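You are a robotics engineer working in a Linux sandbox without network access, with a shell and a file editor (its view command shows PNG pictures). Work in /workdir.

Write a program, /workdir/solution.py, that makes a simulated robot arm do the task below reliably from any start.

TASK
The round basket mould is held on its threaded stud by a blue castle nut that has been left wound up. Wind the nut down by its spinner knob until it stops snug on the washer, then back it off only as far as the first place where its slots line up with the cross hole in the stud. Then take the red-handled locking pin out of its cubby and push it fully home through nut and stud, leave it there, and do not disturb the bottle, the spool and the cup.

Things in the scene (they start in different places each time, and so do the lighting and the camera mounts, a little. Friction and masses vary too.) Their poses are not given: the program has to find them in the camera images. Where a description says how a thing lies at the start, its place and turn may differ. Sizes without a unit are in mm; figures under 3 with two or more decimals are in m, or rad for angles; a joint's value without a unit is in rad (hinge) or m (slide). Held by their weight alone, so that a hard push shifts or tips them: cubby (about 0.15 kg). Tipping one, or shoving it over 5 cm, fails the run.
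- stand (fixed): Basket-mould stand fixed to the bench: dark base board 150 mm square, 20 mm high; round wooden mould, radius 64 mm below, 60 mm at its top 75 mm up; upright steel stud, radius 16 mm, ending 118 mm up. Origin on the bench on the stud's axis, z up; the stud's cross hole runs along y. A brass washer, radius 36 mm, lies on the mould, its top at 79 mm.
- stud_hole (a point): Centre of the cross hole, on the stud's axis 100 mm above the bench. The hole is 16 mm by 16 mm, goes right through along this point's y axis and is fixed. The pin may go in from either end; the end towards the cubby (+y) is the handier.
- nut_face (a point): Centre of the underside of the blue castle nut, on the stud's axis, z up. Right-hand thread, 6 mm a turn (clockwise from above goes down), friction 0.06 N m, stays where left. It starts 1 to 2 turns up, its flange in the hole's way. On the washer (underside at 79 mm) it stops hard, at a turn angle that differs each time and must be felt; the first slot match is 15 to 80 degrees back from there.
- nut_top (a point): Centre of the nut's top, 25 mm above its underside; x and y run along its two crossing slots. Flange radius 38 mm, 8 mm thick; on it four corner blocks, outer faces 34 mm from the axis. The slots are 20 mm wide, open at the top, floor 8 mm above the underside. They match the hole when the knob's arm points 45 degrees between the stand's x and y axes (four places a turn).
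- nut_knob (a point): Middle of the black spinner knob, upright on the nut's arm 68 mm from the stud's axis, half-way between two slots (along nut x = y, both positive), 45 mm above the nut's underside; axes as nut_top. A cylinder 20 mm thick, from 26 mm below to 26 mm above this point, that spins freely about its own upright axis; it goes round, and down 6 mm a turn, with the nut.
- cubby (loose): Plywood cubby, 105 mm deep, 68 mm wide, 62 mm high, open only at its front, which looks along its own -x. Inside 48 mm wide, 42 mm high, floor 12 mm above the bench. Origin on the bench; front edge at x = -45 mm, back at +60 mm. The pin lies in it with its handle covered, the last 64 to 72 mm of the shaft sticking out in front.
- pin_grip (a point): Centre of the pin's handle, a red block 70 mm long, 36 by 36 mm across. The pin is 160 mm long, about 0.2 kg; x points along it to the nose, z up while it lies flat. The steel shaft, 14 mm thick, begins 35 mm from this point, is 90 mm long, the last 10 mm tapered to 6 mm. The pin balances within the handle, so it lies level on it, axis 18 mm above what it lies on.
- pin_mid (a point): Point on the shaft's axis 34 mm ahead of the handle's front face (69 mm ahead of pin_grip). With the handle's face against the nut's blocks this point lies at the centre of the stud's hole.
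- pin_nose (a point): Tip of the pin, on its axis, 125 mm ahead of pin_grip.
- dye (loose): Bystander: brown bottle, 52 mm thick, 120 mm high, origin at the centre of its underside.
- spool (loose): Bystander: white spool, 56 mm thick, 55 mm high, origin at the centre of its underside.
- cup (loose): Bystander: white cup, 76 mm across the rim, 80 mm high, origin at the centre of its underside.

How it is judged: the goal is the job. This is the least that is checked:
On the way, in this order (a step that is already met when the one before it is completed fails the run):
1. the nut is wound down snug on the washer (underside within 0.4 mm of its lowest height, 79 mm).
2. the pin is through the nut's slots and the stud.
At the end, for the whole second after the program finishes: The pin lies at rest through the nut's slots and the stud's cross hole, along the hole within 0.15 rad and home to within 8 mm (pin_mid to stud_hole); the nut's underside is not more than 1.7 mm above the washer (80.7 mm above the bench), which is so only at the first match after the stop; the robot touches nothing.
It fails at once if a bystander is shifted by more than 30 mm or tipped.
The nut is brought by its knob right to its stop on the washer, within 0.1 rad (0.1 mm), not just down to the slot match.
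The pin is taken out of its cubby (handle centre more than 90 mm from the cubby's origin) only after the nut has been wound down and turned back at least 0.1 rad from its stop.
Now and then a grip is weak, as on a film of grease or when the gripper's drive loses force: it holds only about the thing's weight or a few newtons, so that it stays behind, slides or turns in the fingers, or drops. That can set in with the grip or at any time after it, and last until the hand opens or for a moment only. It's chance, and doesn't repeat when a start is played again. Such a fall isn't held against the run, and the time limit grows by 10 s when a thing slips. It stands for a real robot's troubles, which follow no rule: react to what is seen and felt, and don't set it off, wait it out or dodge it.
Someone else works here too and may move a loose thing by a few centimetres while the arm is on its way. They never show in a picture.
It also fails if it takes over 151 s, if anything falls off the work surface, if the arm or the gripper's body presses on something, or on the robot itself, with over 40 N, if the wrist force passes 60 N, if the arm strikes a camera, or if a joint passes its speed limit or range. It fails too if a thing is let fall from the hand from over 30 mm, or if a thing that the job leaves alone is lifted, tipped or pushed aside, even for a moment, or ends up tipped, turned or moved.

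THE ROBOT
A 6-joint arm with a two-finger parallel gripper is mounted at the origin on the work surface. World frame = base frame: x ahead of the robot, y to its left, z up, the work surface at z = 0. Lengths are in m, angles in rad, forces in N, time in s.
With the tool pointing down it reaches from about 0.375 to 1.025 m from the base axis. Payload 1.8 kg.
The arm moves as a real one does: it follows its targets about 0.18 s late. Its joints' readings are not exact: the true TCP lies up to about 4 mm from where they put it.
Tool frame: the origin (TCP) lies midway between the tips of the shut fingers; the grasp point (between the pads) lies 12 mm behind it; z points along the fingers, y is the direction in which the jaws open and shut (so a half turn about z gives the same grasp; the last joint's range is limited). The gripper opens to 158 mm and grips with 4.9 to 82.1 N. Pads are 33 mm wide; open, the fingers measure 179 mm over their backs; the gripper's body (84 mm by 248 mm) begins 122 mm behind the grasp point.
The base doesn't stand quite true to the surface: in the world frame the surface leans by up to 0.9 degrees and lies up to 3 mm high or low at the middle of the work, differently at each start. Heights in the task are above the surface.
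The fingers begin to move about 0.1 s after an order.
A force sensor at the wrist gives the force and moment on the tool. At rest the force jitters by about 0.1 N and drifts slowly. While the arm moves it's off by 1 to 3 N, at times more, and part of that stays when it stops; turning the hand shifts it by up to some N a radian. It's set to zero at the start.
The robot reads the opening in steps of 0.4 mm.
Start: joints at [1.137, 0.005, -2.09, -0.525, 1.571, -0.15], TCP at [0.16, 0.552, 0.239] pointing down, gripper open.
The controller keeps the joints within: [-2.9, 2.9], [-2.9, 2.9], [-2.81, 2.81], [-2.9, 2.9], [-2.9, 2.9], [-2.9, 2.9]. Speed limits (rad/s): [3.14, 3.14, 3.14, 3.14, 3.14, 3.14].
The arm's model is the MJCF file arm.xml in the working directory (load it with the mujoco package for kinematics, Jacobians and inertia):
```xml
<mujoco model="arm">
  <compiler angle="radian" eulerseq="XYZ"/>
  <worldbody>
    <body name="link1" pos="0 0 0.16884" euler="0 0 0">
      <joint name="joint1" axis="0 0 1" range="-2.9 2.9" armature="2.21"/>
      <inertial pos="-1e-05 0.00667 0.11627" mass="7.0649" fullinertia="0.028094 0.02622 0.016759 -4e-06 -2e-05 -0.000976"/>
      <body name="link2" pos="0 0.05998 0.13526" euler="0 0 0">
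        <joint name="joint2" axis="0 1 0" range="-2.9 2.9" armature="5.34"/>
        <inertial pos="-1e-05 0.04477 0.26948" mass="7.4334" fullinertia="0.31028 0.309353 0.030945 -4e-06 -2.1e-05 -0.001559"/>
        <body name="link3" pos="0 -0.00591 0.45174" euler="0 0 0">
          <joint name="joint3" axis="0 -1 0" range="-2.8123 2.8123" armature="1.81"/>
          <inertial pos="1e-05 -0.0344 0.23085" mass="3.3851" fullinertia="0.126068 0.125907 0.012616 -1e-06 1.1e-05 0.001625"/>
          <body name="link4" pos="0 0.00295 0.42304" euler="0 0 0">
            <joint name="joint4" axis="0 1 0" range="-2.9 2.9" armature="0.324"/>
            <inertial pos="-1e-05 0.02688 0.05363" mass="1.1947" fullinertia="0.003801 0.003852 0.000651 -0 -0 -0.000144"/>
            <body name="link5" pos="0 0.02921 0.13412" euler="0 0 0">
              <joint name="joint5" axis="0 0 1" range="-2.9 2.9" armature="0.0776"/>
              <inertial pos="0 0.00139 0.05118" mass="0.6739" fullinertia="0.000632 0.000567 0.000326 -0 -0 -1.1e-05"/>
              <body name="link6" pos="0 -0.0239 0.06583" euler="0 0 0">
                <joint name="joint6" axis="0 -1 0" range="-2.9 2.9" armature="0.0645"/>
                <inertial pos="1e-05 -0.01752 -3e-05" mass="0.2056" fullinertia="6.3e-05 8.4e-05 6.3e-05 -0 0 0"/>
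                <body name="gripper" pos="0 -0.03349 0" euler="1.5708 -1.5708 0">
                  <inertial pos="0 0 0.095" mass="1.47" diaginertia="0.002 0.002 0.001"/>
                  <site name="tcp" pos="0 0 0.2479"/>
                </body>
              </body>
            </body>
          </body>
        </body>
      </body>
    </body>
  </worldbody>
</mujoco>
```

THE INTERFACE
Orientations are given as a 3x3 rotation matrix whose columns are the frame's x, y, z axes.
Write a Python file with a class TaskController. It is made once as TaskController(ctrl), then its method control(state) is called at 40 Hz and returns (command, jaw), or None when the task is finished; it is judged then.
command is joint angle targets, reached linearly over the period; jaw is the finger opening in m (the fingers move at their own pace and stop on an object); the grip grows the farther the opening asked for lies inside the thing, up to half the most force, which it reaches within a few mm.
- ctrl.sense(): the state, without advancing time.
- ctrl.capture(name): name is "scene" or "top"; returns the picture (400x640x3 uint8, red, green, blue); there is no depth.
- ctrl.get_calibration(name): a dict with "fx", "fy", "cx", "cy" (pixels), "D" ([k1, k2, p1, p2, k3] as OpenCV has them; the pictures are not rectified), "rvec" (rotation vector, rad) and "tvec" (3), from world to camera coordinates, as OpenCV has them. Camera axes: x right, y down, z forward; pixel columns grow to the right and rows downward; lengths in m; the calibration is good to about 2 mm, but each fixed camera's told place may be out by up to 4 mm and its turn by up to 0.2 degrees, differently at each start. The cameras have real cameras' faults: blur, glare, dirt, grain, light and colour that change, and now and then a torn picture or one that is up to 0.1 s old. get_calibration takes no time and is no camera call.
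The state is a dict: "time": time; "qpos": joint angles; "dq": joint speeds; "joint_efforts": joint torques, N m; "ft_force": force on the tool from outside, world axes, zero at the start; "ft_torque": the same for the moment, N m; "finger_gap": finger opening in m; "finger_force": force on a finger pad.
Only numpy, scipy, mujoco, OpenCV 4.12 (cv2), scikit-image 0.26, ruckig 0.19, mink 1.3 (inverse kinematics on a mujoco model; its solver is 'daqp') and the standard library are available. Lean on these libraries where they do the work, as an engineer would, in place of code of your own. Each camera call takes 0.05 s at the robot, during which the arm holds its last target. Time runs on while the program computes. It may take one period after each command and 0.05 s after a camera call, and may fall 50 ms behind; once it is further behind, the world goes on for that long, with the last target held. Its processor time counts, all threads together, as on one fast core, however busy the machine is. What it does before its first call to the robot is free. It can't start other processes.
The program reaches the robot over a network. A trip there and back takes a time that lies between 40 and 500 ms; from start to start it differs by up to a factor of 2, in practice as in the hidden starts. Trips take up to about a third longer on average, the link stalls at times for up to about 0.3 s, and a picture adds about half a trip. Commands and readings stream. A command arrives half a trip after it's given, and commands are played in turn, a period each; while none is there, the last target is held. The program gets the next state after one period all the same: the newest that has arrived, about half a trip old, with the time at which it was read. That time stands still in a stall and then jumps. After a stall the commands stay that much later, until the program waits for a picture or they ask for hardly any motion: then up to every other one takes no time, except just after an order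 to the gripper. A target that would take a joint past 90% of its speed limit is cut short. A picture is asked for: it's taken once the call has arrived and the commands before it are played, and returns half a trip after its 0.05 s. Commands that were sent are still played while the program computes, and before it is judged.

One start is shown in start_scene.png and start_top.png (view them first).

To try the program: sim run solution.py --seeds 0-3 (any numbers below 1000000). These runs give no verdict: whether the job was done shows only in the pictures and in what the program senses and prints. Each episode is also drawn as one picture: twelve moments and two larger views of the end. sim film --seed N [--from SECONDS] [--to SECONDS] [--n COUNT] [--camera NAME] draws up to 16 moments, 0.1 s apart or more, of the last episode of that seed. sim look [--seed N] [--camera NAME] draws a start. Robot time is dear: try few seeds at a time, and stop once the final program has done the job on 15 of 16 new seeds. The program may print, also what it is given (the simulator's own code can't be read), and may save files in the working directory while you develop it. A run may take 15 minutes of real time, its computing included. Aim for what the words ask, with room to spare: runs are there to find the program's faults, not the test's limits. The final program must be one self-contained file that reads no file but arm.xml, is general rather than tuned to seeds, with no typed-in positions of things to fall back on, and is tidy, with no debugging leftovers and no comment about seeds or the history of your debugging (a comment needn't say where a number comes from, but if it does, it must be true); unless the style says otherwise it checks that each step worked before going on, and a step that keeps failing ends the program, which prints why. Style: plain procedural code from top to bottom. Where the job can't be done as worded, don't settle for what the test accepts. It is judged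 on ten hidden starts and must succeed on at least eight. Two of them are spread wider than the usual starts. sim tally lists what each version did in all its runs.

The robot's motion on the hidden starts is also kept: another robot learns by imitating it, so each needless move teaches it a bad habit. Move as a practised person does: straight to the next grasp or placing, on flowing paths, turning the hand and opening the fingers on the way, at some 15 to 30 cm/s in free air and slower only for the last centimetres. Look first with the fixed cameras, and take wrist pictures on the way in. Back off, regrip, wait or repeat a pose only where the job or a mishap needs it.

View /workdir/start_scene.png

View /workdir/start_top.png

```bash
cd /workdir; ls -la; cat arm.xml; sim --help; sim run --help; sim look --help; sim film --help; nproc; python -V
```

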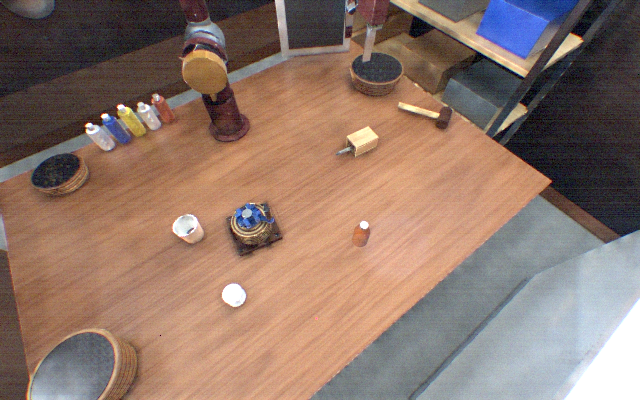

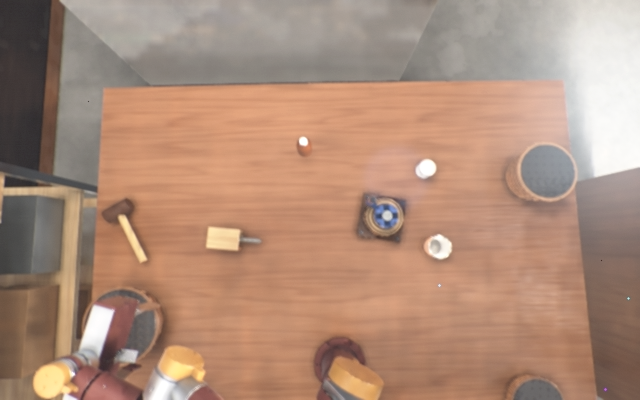

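```text
total 756
drwxr-xr-x  3 agent agent   4096 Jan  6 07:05 .
drwxr-xr-x 23 root  root    4096 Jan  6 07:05 ..
-rw-r--r--  1 agent agent   2087 Jan  1  1970 arm.xml
drwxr-xr-x  2 agent agent   4096 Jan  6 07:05 pics
-rw-r--r--  1 agent agent 478098 Jan  1  1970 start_scene.png
-rw-r--r--  1 agent agent 275348 Jan  1  1970 start_top.png
<mujoco model="arm">
  <compiler angle="radian" eulerseq="XYZ"/>
  <worldbody>
    <body name="link1" pos="0 0 0.16884" euler="0 0 0">
      <joint name="joint1" axis="0 0 1" range="-2.9 2.9" armature="2.21"/>
      <inertial pos="-1e-05 0.00667 0.11627" mass="7.0649" fullinertia="0.028094 0.02622 0.016759 -4e-06 -2e-05 -0.000976"/>
      <body name="link2" pos="0 0.05998 0.13526" euler="0 0 0">
        <joint name="joint2" axis="0 1 0" range="-2.9 2.9" armature="5.34"/>
        <inertial pos="-1e-05 0.04477 0.26948" mass="7.4334" fullinertia="0.31028 0.309353 0.030945 -4e-06 -2.1e-05 -0.001559"/>
        <body name="link3" pos="0 -0.00591 0.45174" euler="0 0 0">
          <joint name="joint3" axis="0 -1 0" range="-2.8123 2.8123" armature="1.81"/>
          <inertial pos="1e-05 -0.0344 0.23085" mass="3.3851" fullinertia="0.126068 0.125907 0.012616 -1e-06 1.1e-05 0.001625"/>
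          <body name="link4" pos="0 0.00295 0.42304" euler="0 0 0">
            <joint name="joint4" axis="0 1 0" range="-2.9 2.9" armature="0.324"/>
            <inertial pos="-1e-05 0.02688 0.05363" mass="1.1947" fullinertia="0.003801 0.003852 0.000651 -0 -0 -0.000144"/>
            <body name="link5" pos="0 0.02921 0.13412" euler="0 0 0">
              <joint name="joint5" axis="0 0 1" range="-2.9 2.9" armature="0.0776"/>
              <inertial pos="0 0.00139 0.05118" mass="0.6739" fullinertia="0.000632 0.000567 0.000326 -0 -0 -1.1e-05"/>
              <body name="link6" pos="0 -0.0239 0.06583" euler="0 0 0">
                <joint name="joint6" axis="0 -1 0" range="-2.9 2.9" armature="0.0645"/>
                <inertial pos="1e-05 -0.01752 -3e-05" mass="0.2056" fullinertia="6.3e-05 8.4e-05 6.3e-05 -0 0 0"/>
                <body name="gripper" pos="0 -0.03349 0" euler="1.5708 -1.5708 0">
                  <inertial pos="0 0 0.095" mass="1.47" diaginertia="0.002 0.002 0.001"/>
                  <site name="tcp" pos="0 0 0.2479"/>
                </body>
              </body>
            </body>
          </body>
        </body>
      </body>
    </body>
  </worldbody>
</mujoco>usage: sim [-h] {run,look,film,tally} ...

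positional arguments:
  {run,look,film,tally}

options:
  -h, --help            show this help message and exit
usage: sim run [-h] [--seeds SEEDS] [--film] program

positional arguments:
  program

options:
  -h, --help     show this help message and exit
  --seeds SEEDS
  --film
usage: sim look [-h] [--seed SEED] [--camera CAMERA]

options:
  -h, --help       show this help message and exit
  --seed SEED
  --camera CAMERA
usage: sim film [-h] [--seed SEED] [--from START] [--to STOP] [--n N]
                [--camera CAMERA]

options:
  -h, --help       show this help message and exit
  --seed SEED
  --from START
  --to STOP
  --n N
  --camera CAMERA
4
Python 3.13.15
```

```bash
cd /workdir; ls pics; sim look --seed 1; sim look --seed 2 --camera top; ls pics; sim tally
mkdir -p dev data
cat > dev/grab.py <<'E'
import numpy as np, pickle, time, os, glob
class TaskController:
    def __init__(s, ctrl):
        s.c=ctrl
    def control(s, st):
        d={'cal':{n:s.c.get_calibration(n) for n in('scene','top')},'img':{'scene':[],'top':[]}}
        print(st)
        for i in range(3):
            for n in ('top','scene'):
                d['img'][n].append(s.c.capture(n)); print(n, s.c.sense()['time'])
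        print(d['cal'])
        k=len(glob.glob('/workdir/data/g*.pkl'))
        pickle.dump(d,open('/workdir/data/g%d_%d.pkl'%(k,int(abs(d['cal']['top']['tvec'][0])*1e6)),'wb'))
        return None
E
sim run dev/grab.py --seeds 0-1; ls data pics
```

```text
picture: /workdir/pics/look_1.png
picture: /workdir/pics/look_2.png
look_1.png
look_2.png
no runs yet
seed 0: ran (6.56 s)
  peaks (forces smoothed over 0.04 s; joint_speed as a share of its limit): {'wrist_N': 2.62, 'joint_speed': 0.01}
  printed:
    {'time': 0.0, 'qpos': array([ 1.13757559,  0.01015606, -2.09932865, -0.51913356,  1.57089807,
           -0.15054157]), 'dq': array([-0.00378503,  0.01566523, -0.03070771,  0.02141807, -0.0072455 ,
            0.00022056]), 'joint_efforts': array([ 1.38679283e-02, -2.50191010e+01,  2.38568724e+01, -5.32844498e+00,
           -9.99337014e-03,  1.34274346e-02]), 'ft_force': array([0., 0., 0.]), 'ft_torque': array([-7.17702453e-05, -1.00983028e-03,  6.10856838e-04]), 'finger_force': 0.0, 'finger_gap': 0.157832}
    top 0.5917
    scene 1.5417
    top 2.3417
    scene 3.2667
    top 4.0
    scene 5.0083
    {'scene': {'fx': 280.5925925925926, 'fy': 280.5925925925926, 'cx': 319.5, 'cy': 199.5, 'D': array([ 0.003 , -0.0001,  0.    ,  0.    ,  0.    ]), 'rvec': array([ 2.30605109,  1.24177897, -0.34600721]), 'tvec': array([-0.34571103, -0.31161171,  1.25918882])}, 'top': {'fx': 361.84166666666664, 'fy': 361.3666666666667, 'cx': 319.43333333333334, 'cy': 198.23333333333332, 'D': array([-0.05131,  0.06301, -0.00028,  0.00131, -0.0217 ]), 'rvec': array([ 2.16566206, -2.1399646 ,  0.12452964]), 'tvec': array([0.05061538, 0.55991208, 1.18535428])}}
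seed 1: ran (4.35 s)
  peaks (forces smoothed over 0.04 s; joint_speed as a share of its limit): {'wrist_N': 2.61, 'joint_speed': 0.01}
  printed:
    {'time': 0.0, 'qpos': array([ 1.13773539,  0.01007436, -2.09942057, -0.51917591,  1.57099663,
           -0.15049397]), 'dq': array([-0.00465634,  0.01639588, -0.03018713,  0.02189215, -0.00318296,
            0.00188675]), 'joint_efforts': array([-3.17249979e-01, -2.45920132e+01,  2.40423967e+01, -5.34788480e+00,
            1.17775285e-02,  3.08616929e-02]), 'ft_force': array([0., 0., 0.]), 'ft_torque': array([0.01170451, 0.00780255, 0.00441039]), 'finger_force': 0.0, 'finger_gap': 0.157832}
    top 0.3667
    scene 0.8333
    top 1.3083
    scene 1.8083
    top 2.3833
    scene 2.8583
    {'scene': {'fx': 280.5925925925926, 'fy': 280.5925925925926, 'cx': 319.5, 'cy': 199.5, 'D': array([ 0.003 , -0.0001,  0.    ,  0.    ,  0.    ]), 'rvec': array([ 2.36974517,  1.21854642, -0.34729288]), 'tvec': array([-0.36865751, -0.33223992,  1.23586976])}, 'top': {'fx': 361.84166666666664, 'fy': 361.3666666666667, 'cx': 319.43333333333334, 'cy': 198.23333333333332, 'D': array([-0.05131,  0.06301, -0.00028,  0.00131, -0.0217 ]), 'rvec': array([ 2.19161358, -2.15653717,  0.1558076 ]), 'tvec': array([0.0362186 , 0.56490927, 1.17256787])}}
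2 run
data:
g0_36218.pkl
g1_50615.pkl

pics:
look_1.png
look_2.png
```

View /workdir/pics/look_1.png

View /workdir/pics/look_2.png

```bash
cd /workdir; ls -R pics; python -c "
import cv2
for f in ['look_1','look_2']: print(cv2.imread('pics/'+f+'.png').shape)"; sim look --seed 2 --camera foo
```

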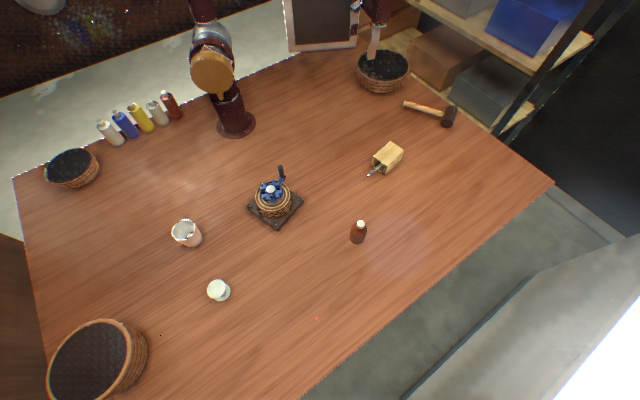

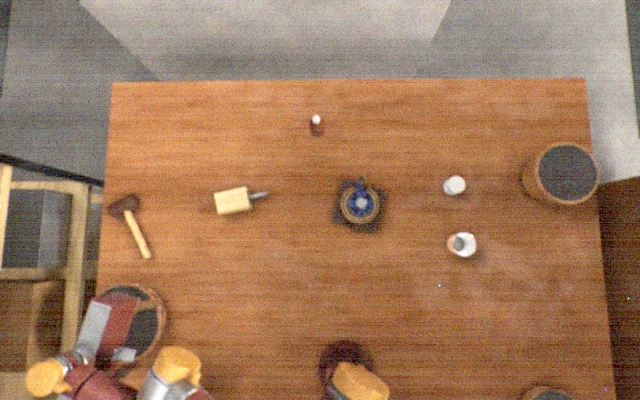

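```text
pics:
look_1.png
look_2.png
(400, 640, 3)
(400, 640, 3)
refused: cameras: scene, top
```

```bash
cd /workdir; sed -i 's/range(3)/range(2)/; /print(st)/d; /print(d\[/d' dev/grab.py; mv data/g0_36218.pkl data/s1.pkl; mv data/g1_50615.pkl data/s0.pkl
for s in 2 3 4 5 6 7 8 9 10 11; do sim run dev/grab.py --seeds $s | tr '\n' ' '; echo; mv data/g*.pkl data/s$s.pkl; done
cat > dev/crop.py <<'E'
import pickle,cv2,numpy as np
def proj(c,P): return cv2.projectPoints(np.array(P,float).reshape(-1,3),c['rvec'],c['tvec'],np.array([[c['fx'],0,c['cx']],[0,c['fy'],c['cy']],[0,0,1]]),c['D'])[0].reshape(-1,2)
for n in('top','scene'):
  rows=[]
  for s in range(12):
    d=pickle.load(open(f'data/s{s}.pkl','rb'))
    im=d['img'][n][0]
    rows.append(im[80:320,150:510] if n=='top' else im[100:340,130:490])
  cv2.imwrite(f'pics/all_{n}.png',np.vstack([np.hstack(rows[i:i+4]) for i in(0,4,8)])[:,:,::-1])
E
python dev/crop.py
```

View /workdir/pics/all_top.png

View /workdir/pics/all_scene.png

```text
seed 2: ran (3.89 s)   peaks (forces smoothed over 0.04 s; joint_speed as a share of its limit): {'wrist_N': 2.6, 'joint_speed': 0.01}   printed:     top 0.425     scene 1.0583     top 1.7     scene 2.4 1 run 
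seed 3: ran (3.83 s)   peaks (forces smoothed over 0.04 s; joint_speed as a share of its limit): {'wrist_N': 0.34, 'joint_speed': 0.0}   printed:     top 0.45     scene 1.0583     top 1.6     scene 2.3333 1 run 
seed 4: ran (4.47 s)   peaks (forces smoothed over 0.04 s; joint_speed as a share of its limit): {'wrist_N': 0.29, 'joint_speed': 0.0}   printed:     top 0.4917     scene 1.425     top 2.2083     scene 2.925 1 run 
seed 5: ran (3.79 s)   peaks (forces smoothed over 0.04 s; joint_speed as a share of its limit): {'wrist_N': 0.12, 'joint_speed': 0.0}   printed:     top 0.525     scene 1.0917     top 1.6833     scene 2.2667 1 run 
seed 6: ran (3.73 s)   peaks (forces smoothed over 0.04 s; joint_speed as a share of its limit): {'wrist_N': 0.29, 'joint_speed': 0.0}   printed:     top 0.3833     scene 0.95     top 1.6167     scene 2.2583 1 run 
seed 7: ran (4.53 s)   peaks (forces smoothed over 0.04 s; joint_speed as a share of its limit): {'wrist_N': 2.61, 'joint_speed': 0.01}   printed:     top 0.675     scene 1.275     top 2.1833     scene 2.9917 1 run 
seed 8: ran (5.23 s)   peaks (forces smoothed over 0.04 s; joint_speed as a share of its limit): {'wrist_N': 0.14, 'joint_speed': 0.0}   printed:     top 0.7083     scene 1.6833     top 2.7167     scene 3.6833 1 run 
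seed 9: ran (4.25 s)   peaks (forces smoothed over 0.04 s; joint_speed as a share of its limit): {'wrist_N': 2.62, 'joint_speed': 0.01}   printed:     top 0.5583     scene 1.2917     top 2.0167     scene 2.675 1 run 
seed 10: ran (4.73 s)   peaks (forces smoothed over 0.04 s; joint_speed as a share of its limit): {'wrist_N': 2.61, 'joint_speed': 0.01}   printed:     top 0.5417     scene 1.425     top 2.275     scene 3.1667 1 run 
seed 11: ran (3.63 s)   peaks (forces smoothed over 0.04 s; joint_speed as a share of its limit): {'wrist_N': 2.6, 'joint_speed': 0.01}   printed:     top 0.4583     scene 0.975     top 1.5583     scene 2.1667 1 run
```

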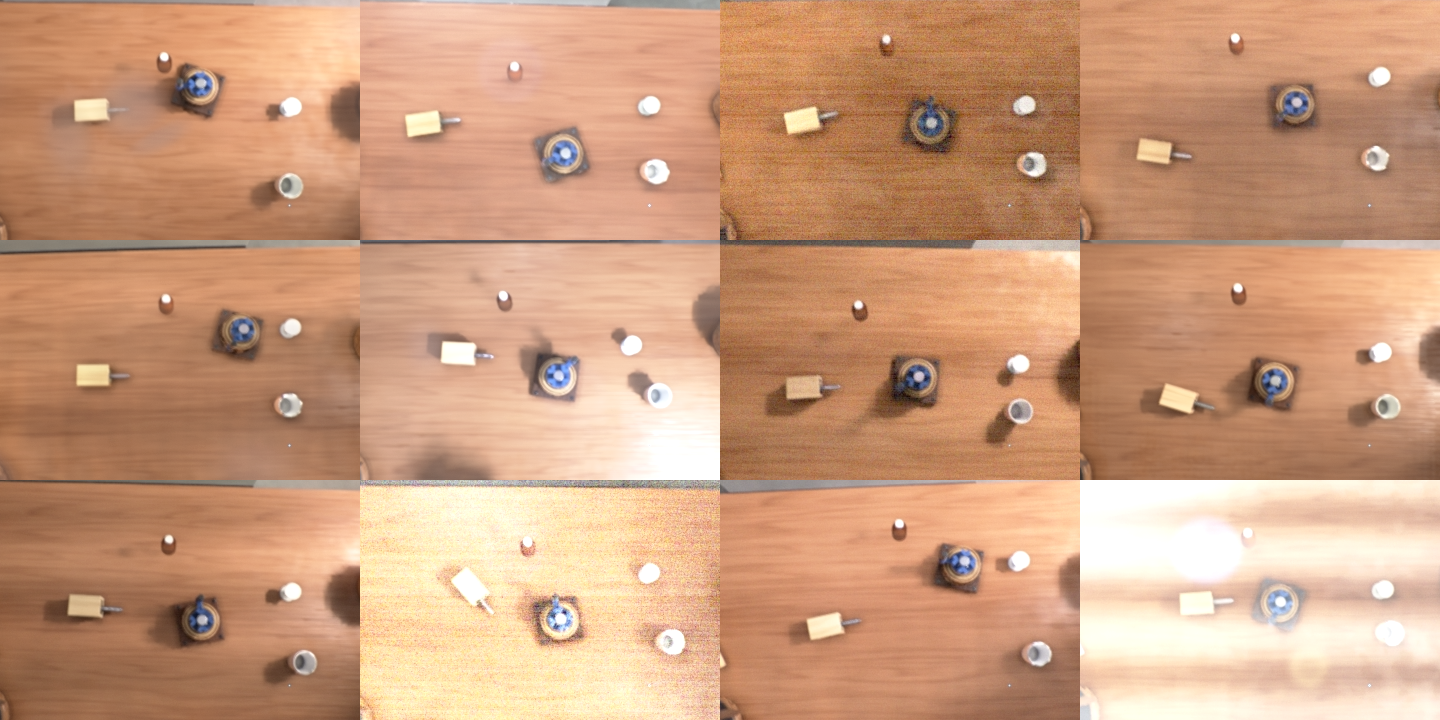

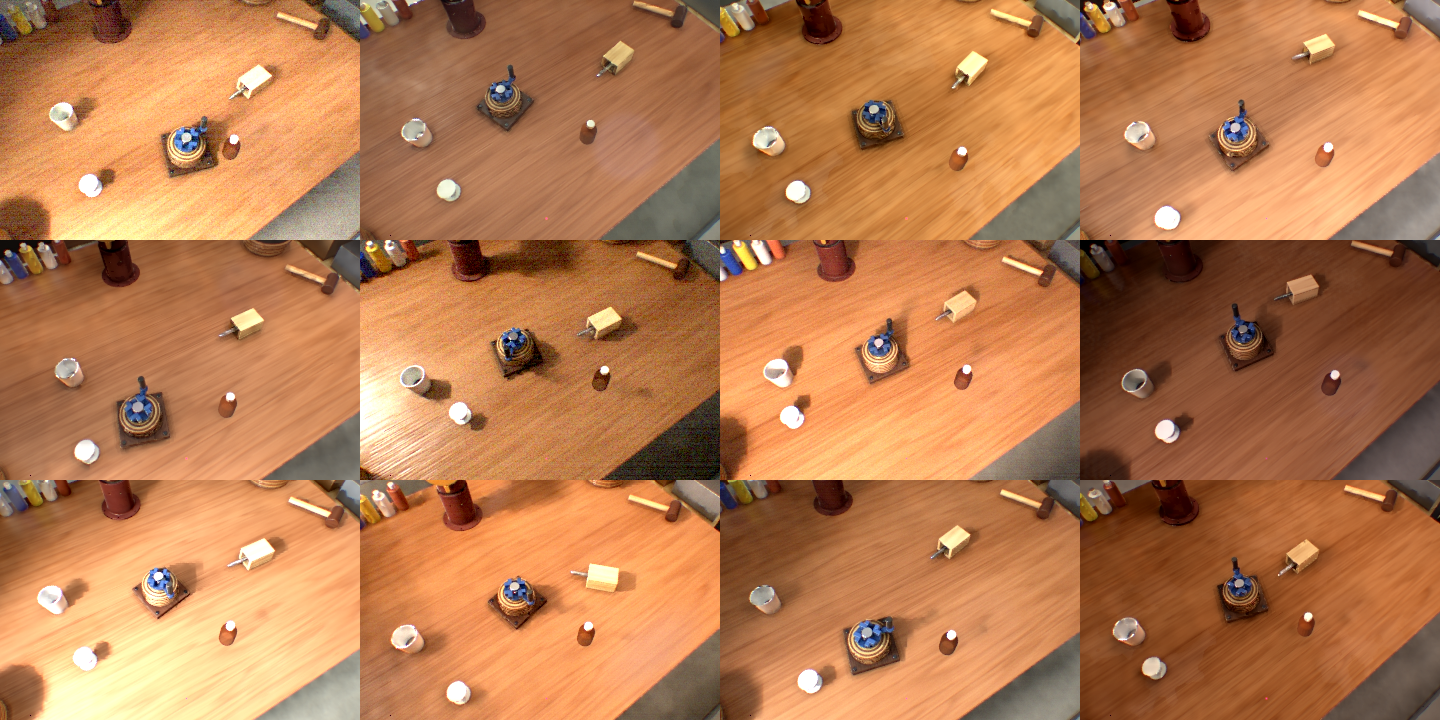

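```bash
cd /workdir; cat > dev/crop2.py <<'E'
import pickle,cv2,numpy as np
T=[(200,88),(202,153),(210,124),(215,104),(239,93),(196,137),(196,140),(195,142),(200,141),(200,139),(240,86),(200,124)]
TC=[(98,110),(70,123),(90,120),(82,152),(100,135),(104,113),(90,147),(105,159),(92,126),(112,110),(110,145),(122,122)]
S=[(188,146),(143,100),(156,120),(158,136),(141,173),(156,107),(161,114),(165,100),(160,106),(157,117),(150,160),(161,112)]
SC=[(252,82),(256,58),(248,70),(235,48),(243,84),(240,84),(237,66),(218,50),(253,74),(238,97),(232,62),(220,76)]
def cr(im,p,o,h=36): 
    x,y=p[0]+o[0],p[1]+o[1]; return cv2.resize(im[y-h:y+h,x-h:x+h],None,fx=4.5,fy=4.5,interpolation=cv2.INTER_CUBIC)
for nm,ss in(('a',range(0,6)),('b',range(6,12))):
  cols=[]
  for s in ss:
    d=pickle.load(open(f'data/s{s}.pkl','rb'))
    t=d['img']['top'][1];c=d['img']['scene'][1]
    cols.append(np.vstack([cr(t,T[s],(150,80)),cr(c,S[s],(130,100)),cr(t,TC[s],(150,80)),cr(c,SC[s],(130,100))]))
  cv2.imwrite(f'pics/z{nm}.png',np.hstack(cols)[:,:,::-1])
for s in range(12):
    d=pickle.load(open(f'data/s{s}.pkl','rb'))
    for n in d['cal']:
        c=d['cal'][n];R=cv2.Rodrigues(c['rvec'])[0];print(n,(-R.T@c['tvec']).round(3),end=' ')
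    print()
E
python dev/crop2.py
```

View /workdir/pics/za.png

View /workdir/pics/zb.png

```text
scene [ 0.966 -0.237  0.902] top [0.408 0.045 1.246] 
scene [ 0.96  -0.209  0.899] top [0.424 0.077 1.229] 
scene [ 0.936 -0.214  0.896] top [0.402 0.035 1.225] 
scene [ 0.941 -0.21   0.901] top [0.416 0.039 1.255] 
scene [ 0.986 -0.212  0.891] top [0.437 0.05  1.256] 
scene [ 0.977 -0.221  0.895] top [0.412 0.039 1.258] 
scene [ 0.977 -0.206  0.904] top [0.418 0.057 1.228] 
scene [ 0.935 -0.236  0.879] top [0.386 0.041 1.235] 
scene [ 0.968 -0.191  0.895] top [0.415 0.072 1.26 ] 
scene [ 0.947 -0.206  0.903] top [0.434 0.056 1.243] 
scene [ 0.985 -0.223  0.875] top [0.417 0.043 1.25 ] 
scene [ 0.942 -0.211  0.912] top [0.413 0.063 1.257]
```

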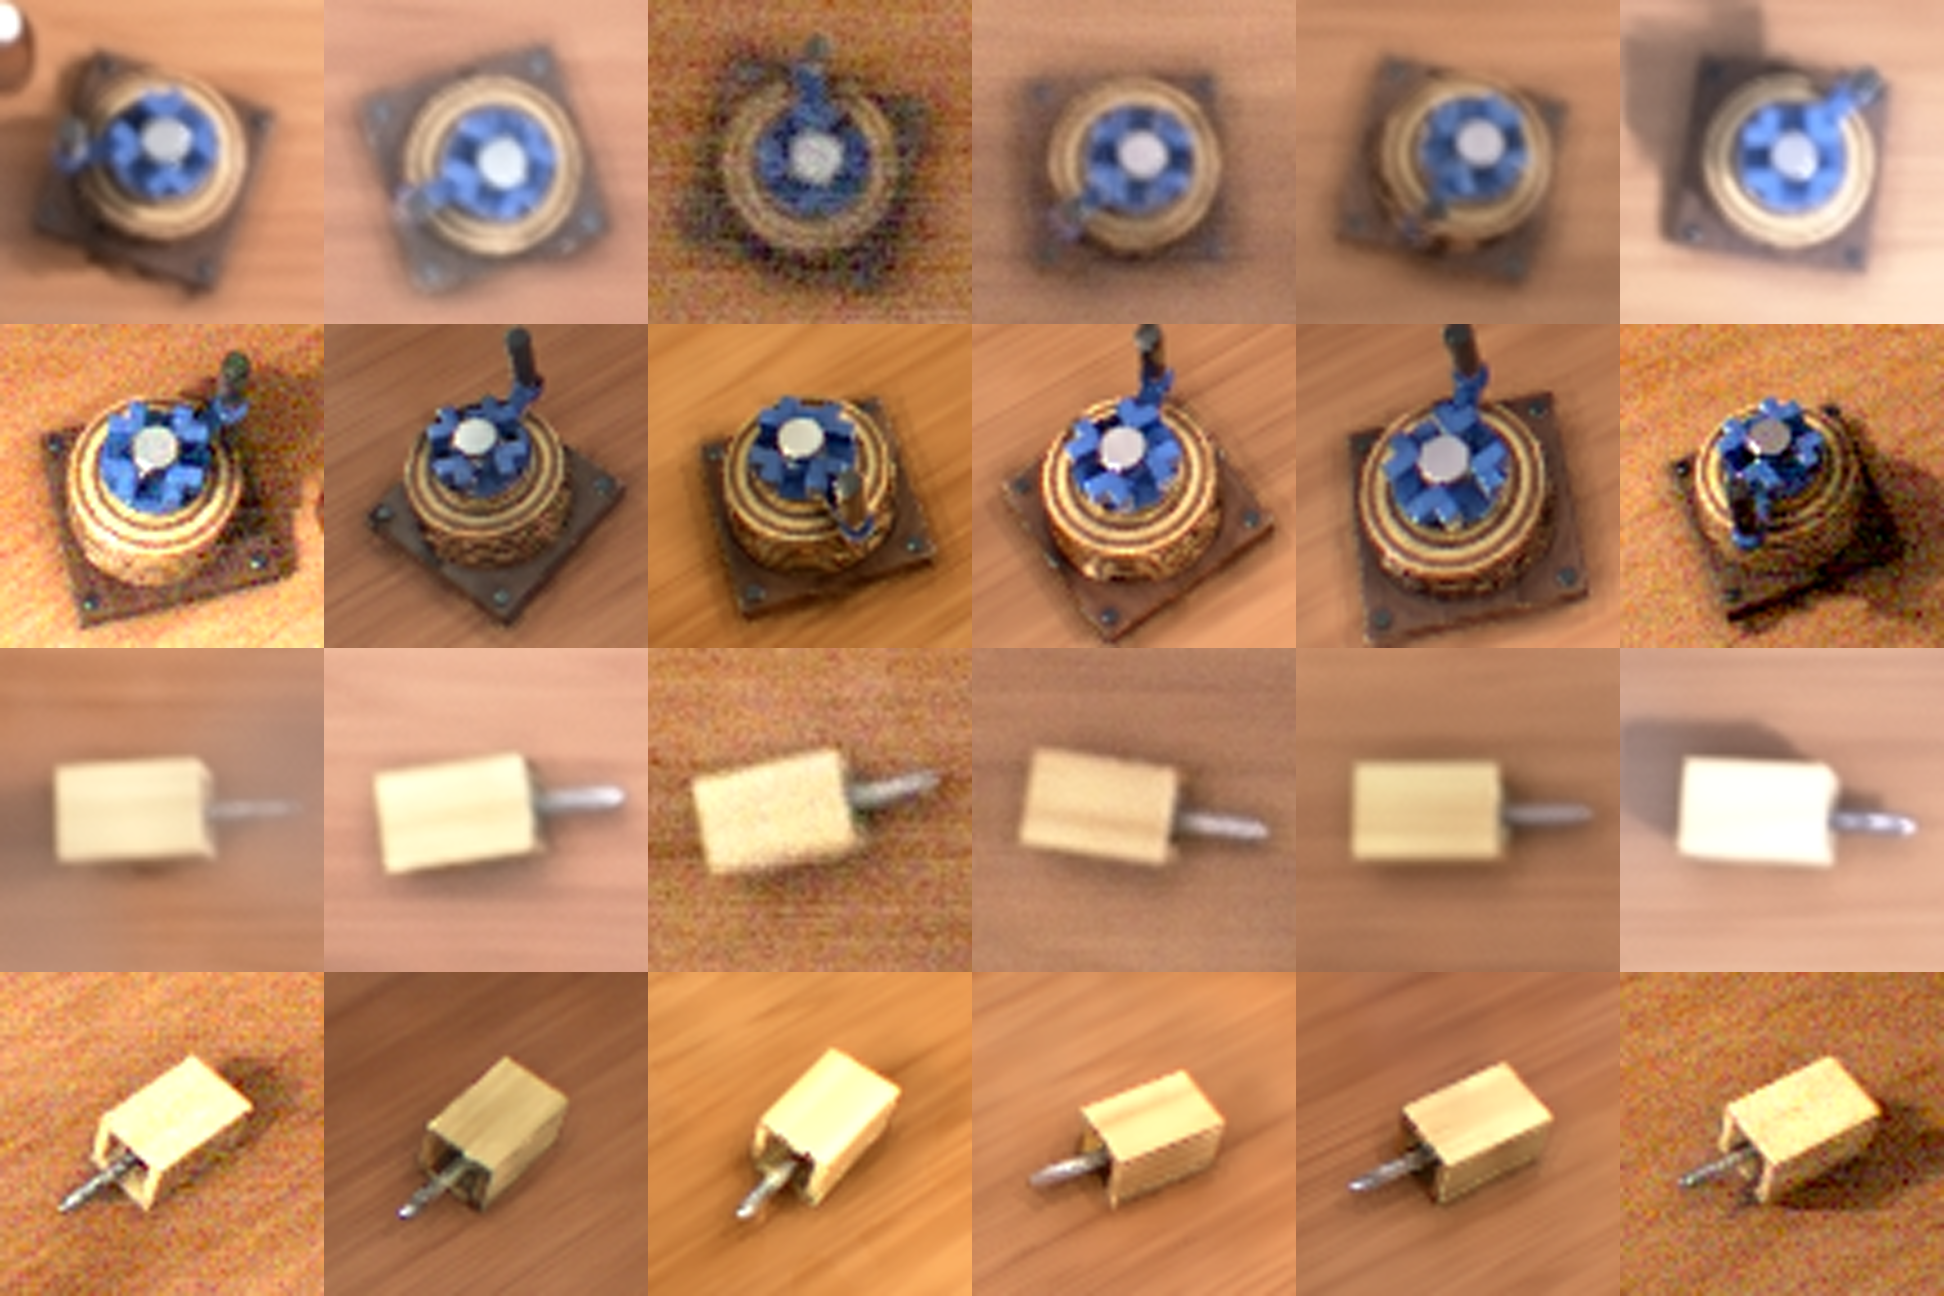

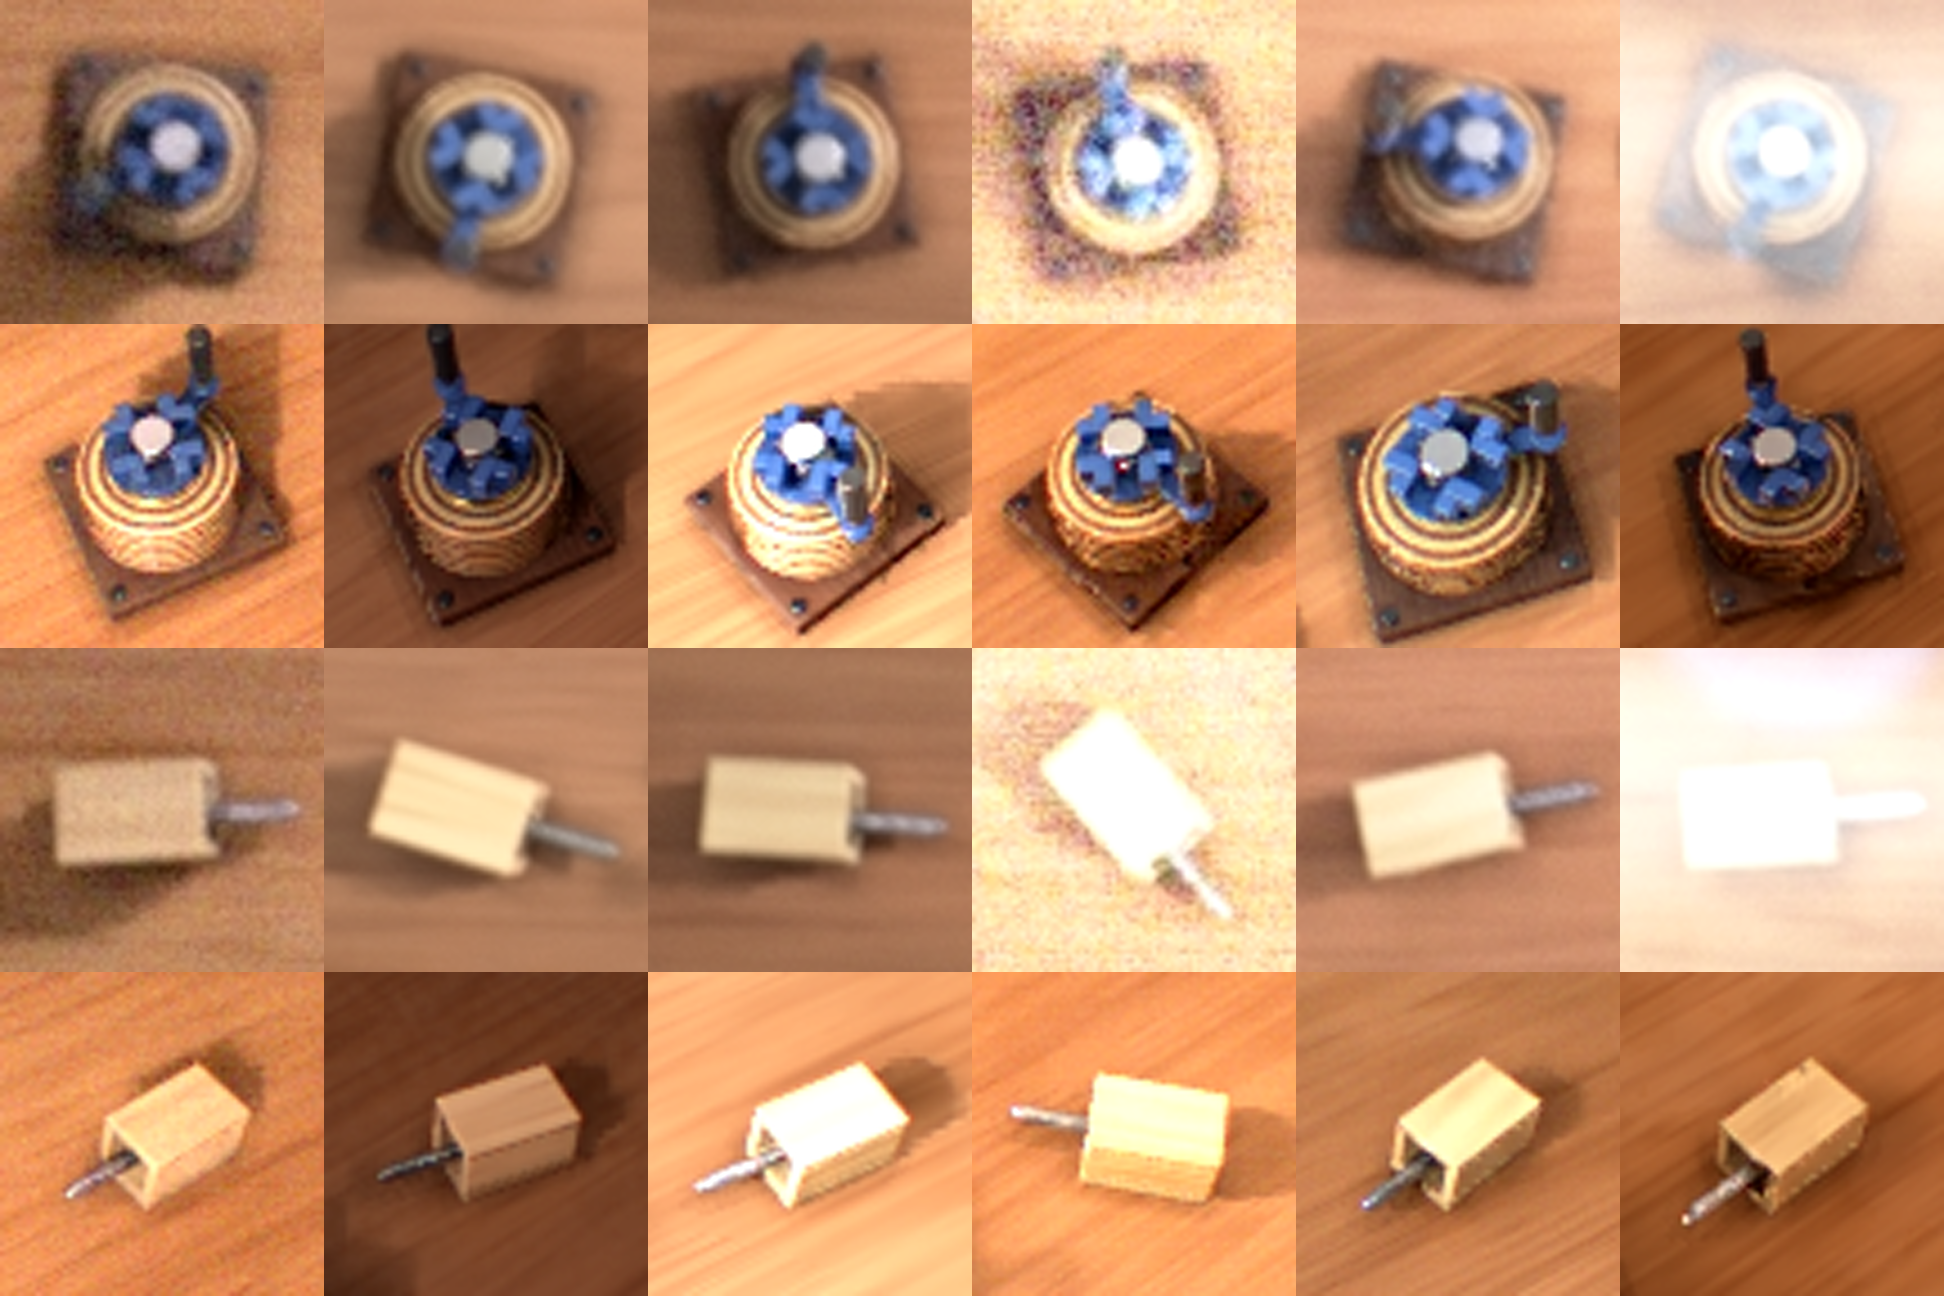

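```bash
cd /workdir; cat > dev/v0.py <<'E'
import pickle,cv2,numpy as np,time
def project(c,P):
    R=cv2.Rodrigues(c['rvec'])[0]; p=P@R.T+c['tvec']; x,y=p[...,0]/p[...,2],p[...,1]/p[...,2]
    k1,k2,p1,p2,k3=c['D']; r=x*x+y*y; g=1+r*(k1+r*(k2+r*k3))
    return np.stack([c['fx']*(x*g+2*p1*x*y+p2*(r+2*x*x))+c['cx'],c['fy']*(y*g+p1*(r+2*y*y)+2*p2*x*y)+c['cy']],-1)
X,Y=np.meshgrid(np.arange(.2,1.0,.004),np.arange(-.7,.75,.004),indexing='ij')
def ortho(c,im,z):
    return cv2.remap(im,project(c,np.dstack([X,Y,0*X+z])).astype('f4'),None,cv2.INTER_LINEAR)
out=[]
for s in (0,2,6,9,11):
    d=pickle.load(open(f'data/s{s}.pkl','rb')); row=[]
    for n in('top','scene'):
        o=ortho(d['cal'][n],d['img'][n][0],.06); bg=cv2.medianBlur(o,61)
        l=np.log((cv2.GaussianBlur(o.astype('f4'),(0,0),.8)+10)/(bg+10.))
        row+=[o,np.clip(128+l*160,0,255).astype('u1')]
    out.append(np.hstack(row))
cv2.imwrite('pics/o.png',np.vstack(out)[:,:,::-1])
E
python dev/v0.py
for s in $(seq 12 41); do sim look --seed $s --camera top >/dev/null; done
python - <<'E'
import cv2,numpy as np
r=[cv2.imread(f'/workdir/pics/look_{s}.png')[90:320,150:520] for s in range(12,42)]
cv2.imwrite('/workdir/pics/looks.png',np.vstack([np.hstack(r[i:i+5]) for i in range(0,30,5)]))
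E
sim tally
```

View /workdir/pics/o.png

View /workdir/pics/looks.png

```text
version 1, dev/grab.py: 2 runs, on seeds 0-1; peak wrist force 3 N, highest fall 0 mm, largest shift of a thing to be left alone 0 mm
version 2, dev/grab.py: 10 runs, on seeds 2-11; peak wrist force 3 N, highest fall 0 mm, largest shift of a thing to be left alone 0 mm
The program as it stands hasn't run.
[ WARN:0@0.214] global loadsave.cpp:275 findDecoder imread_('/workdir/pics/look_34.png'): can't open/read file: check file path/integrity
Traceback (most recent call last):
  File "<stdin>", line 2, in <module>
TypeError: 'NoneType' object is not subscriptable
```

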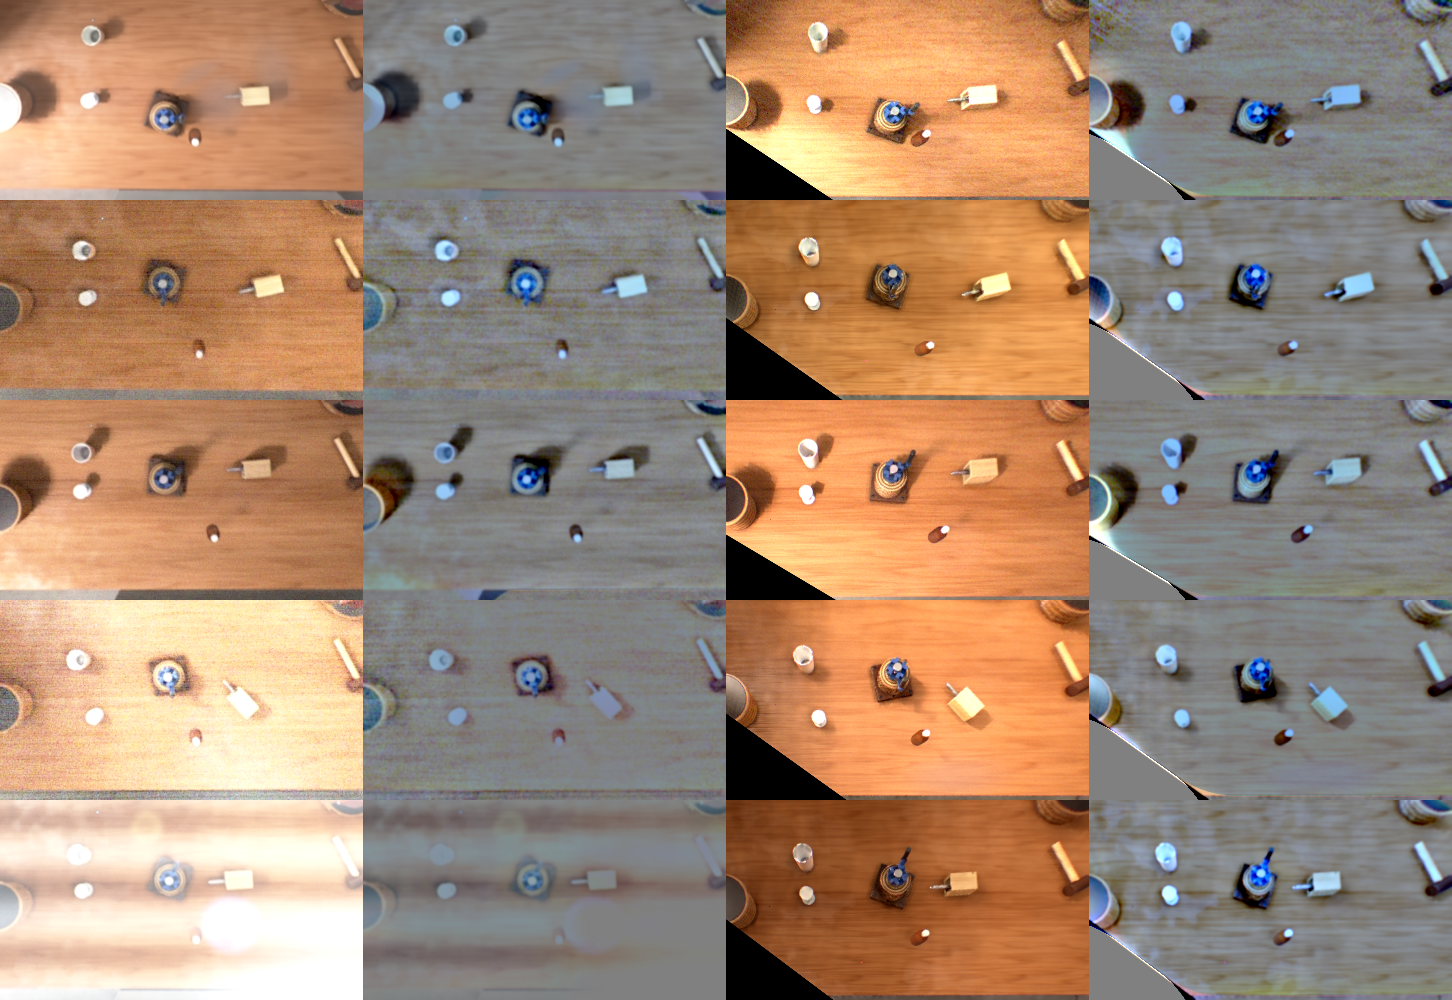

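```text
The path /workdir/pics/looks.png does not exist. Please provide a valid path.
```

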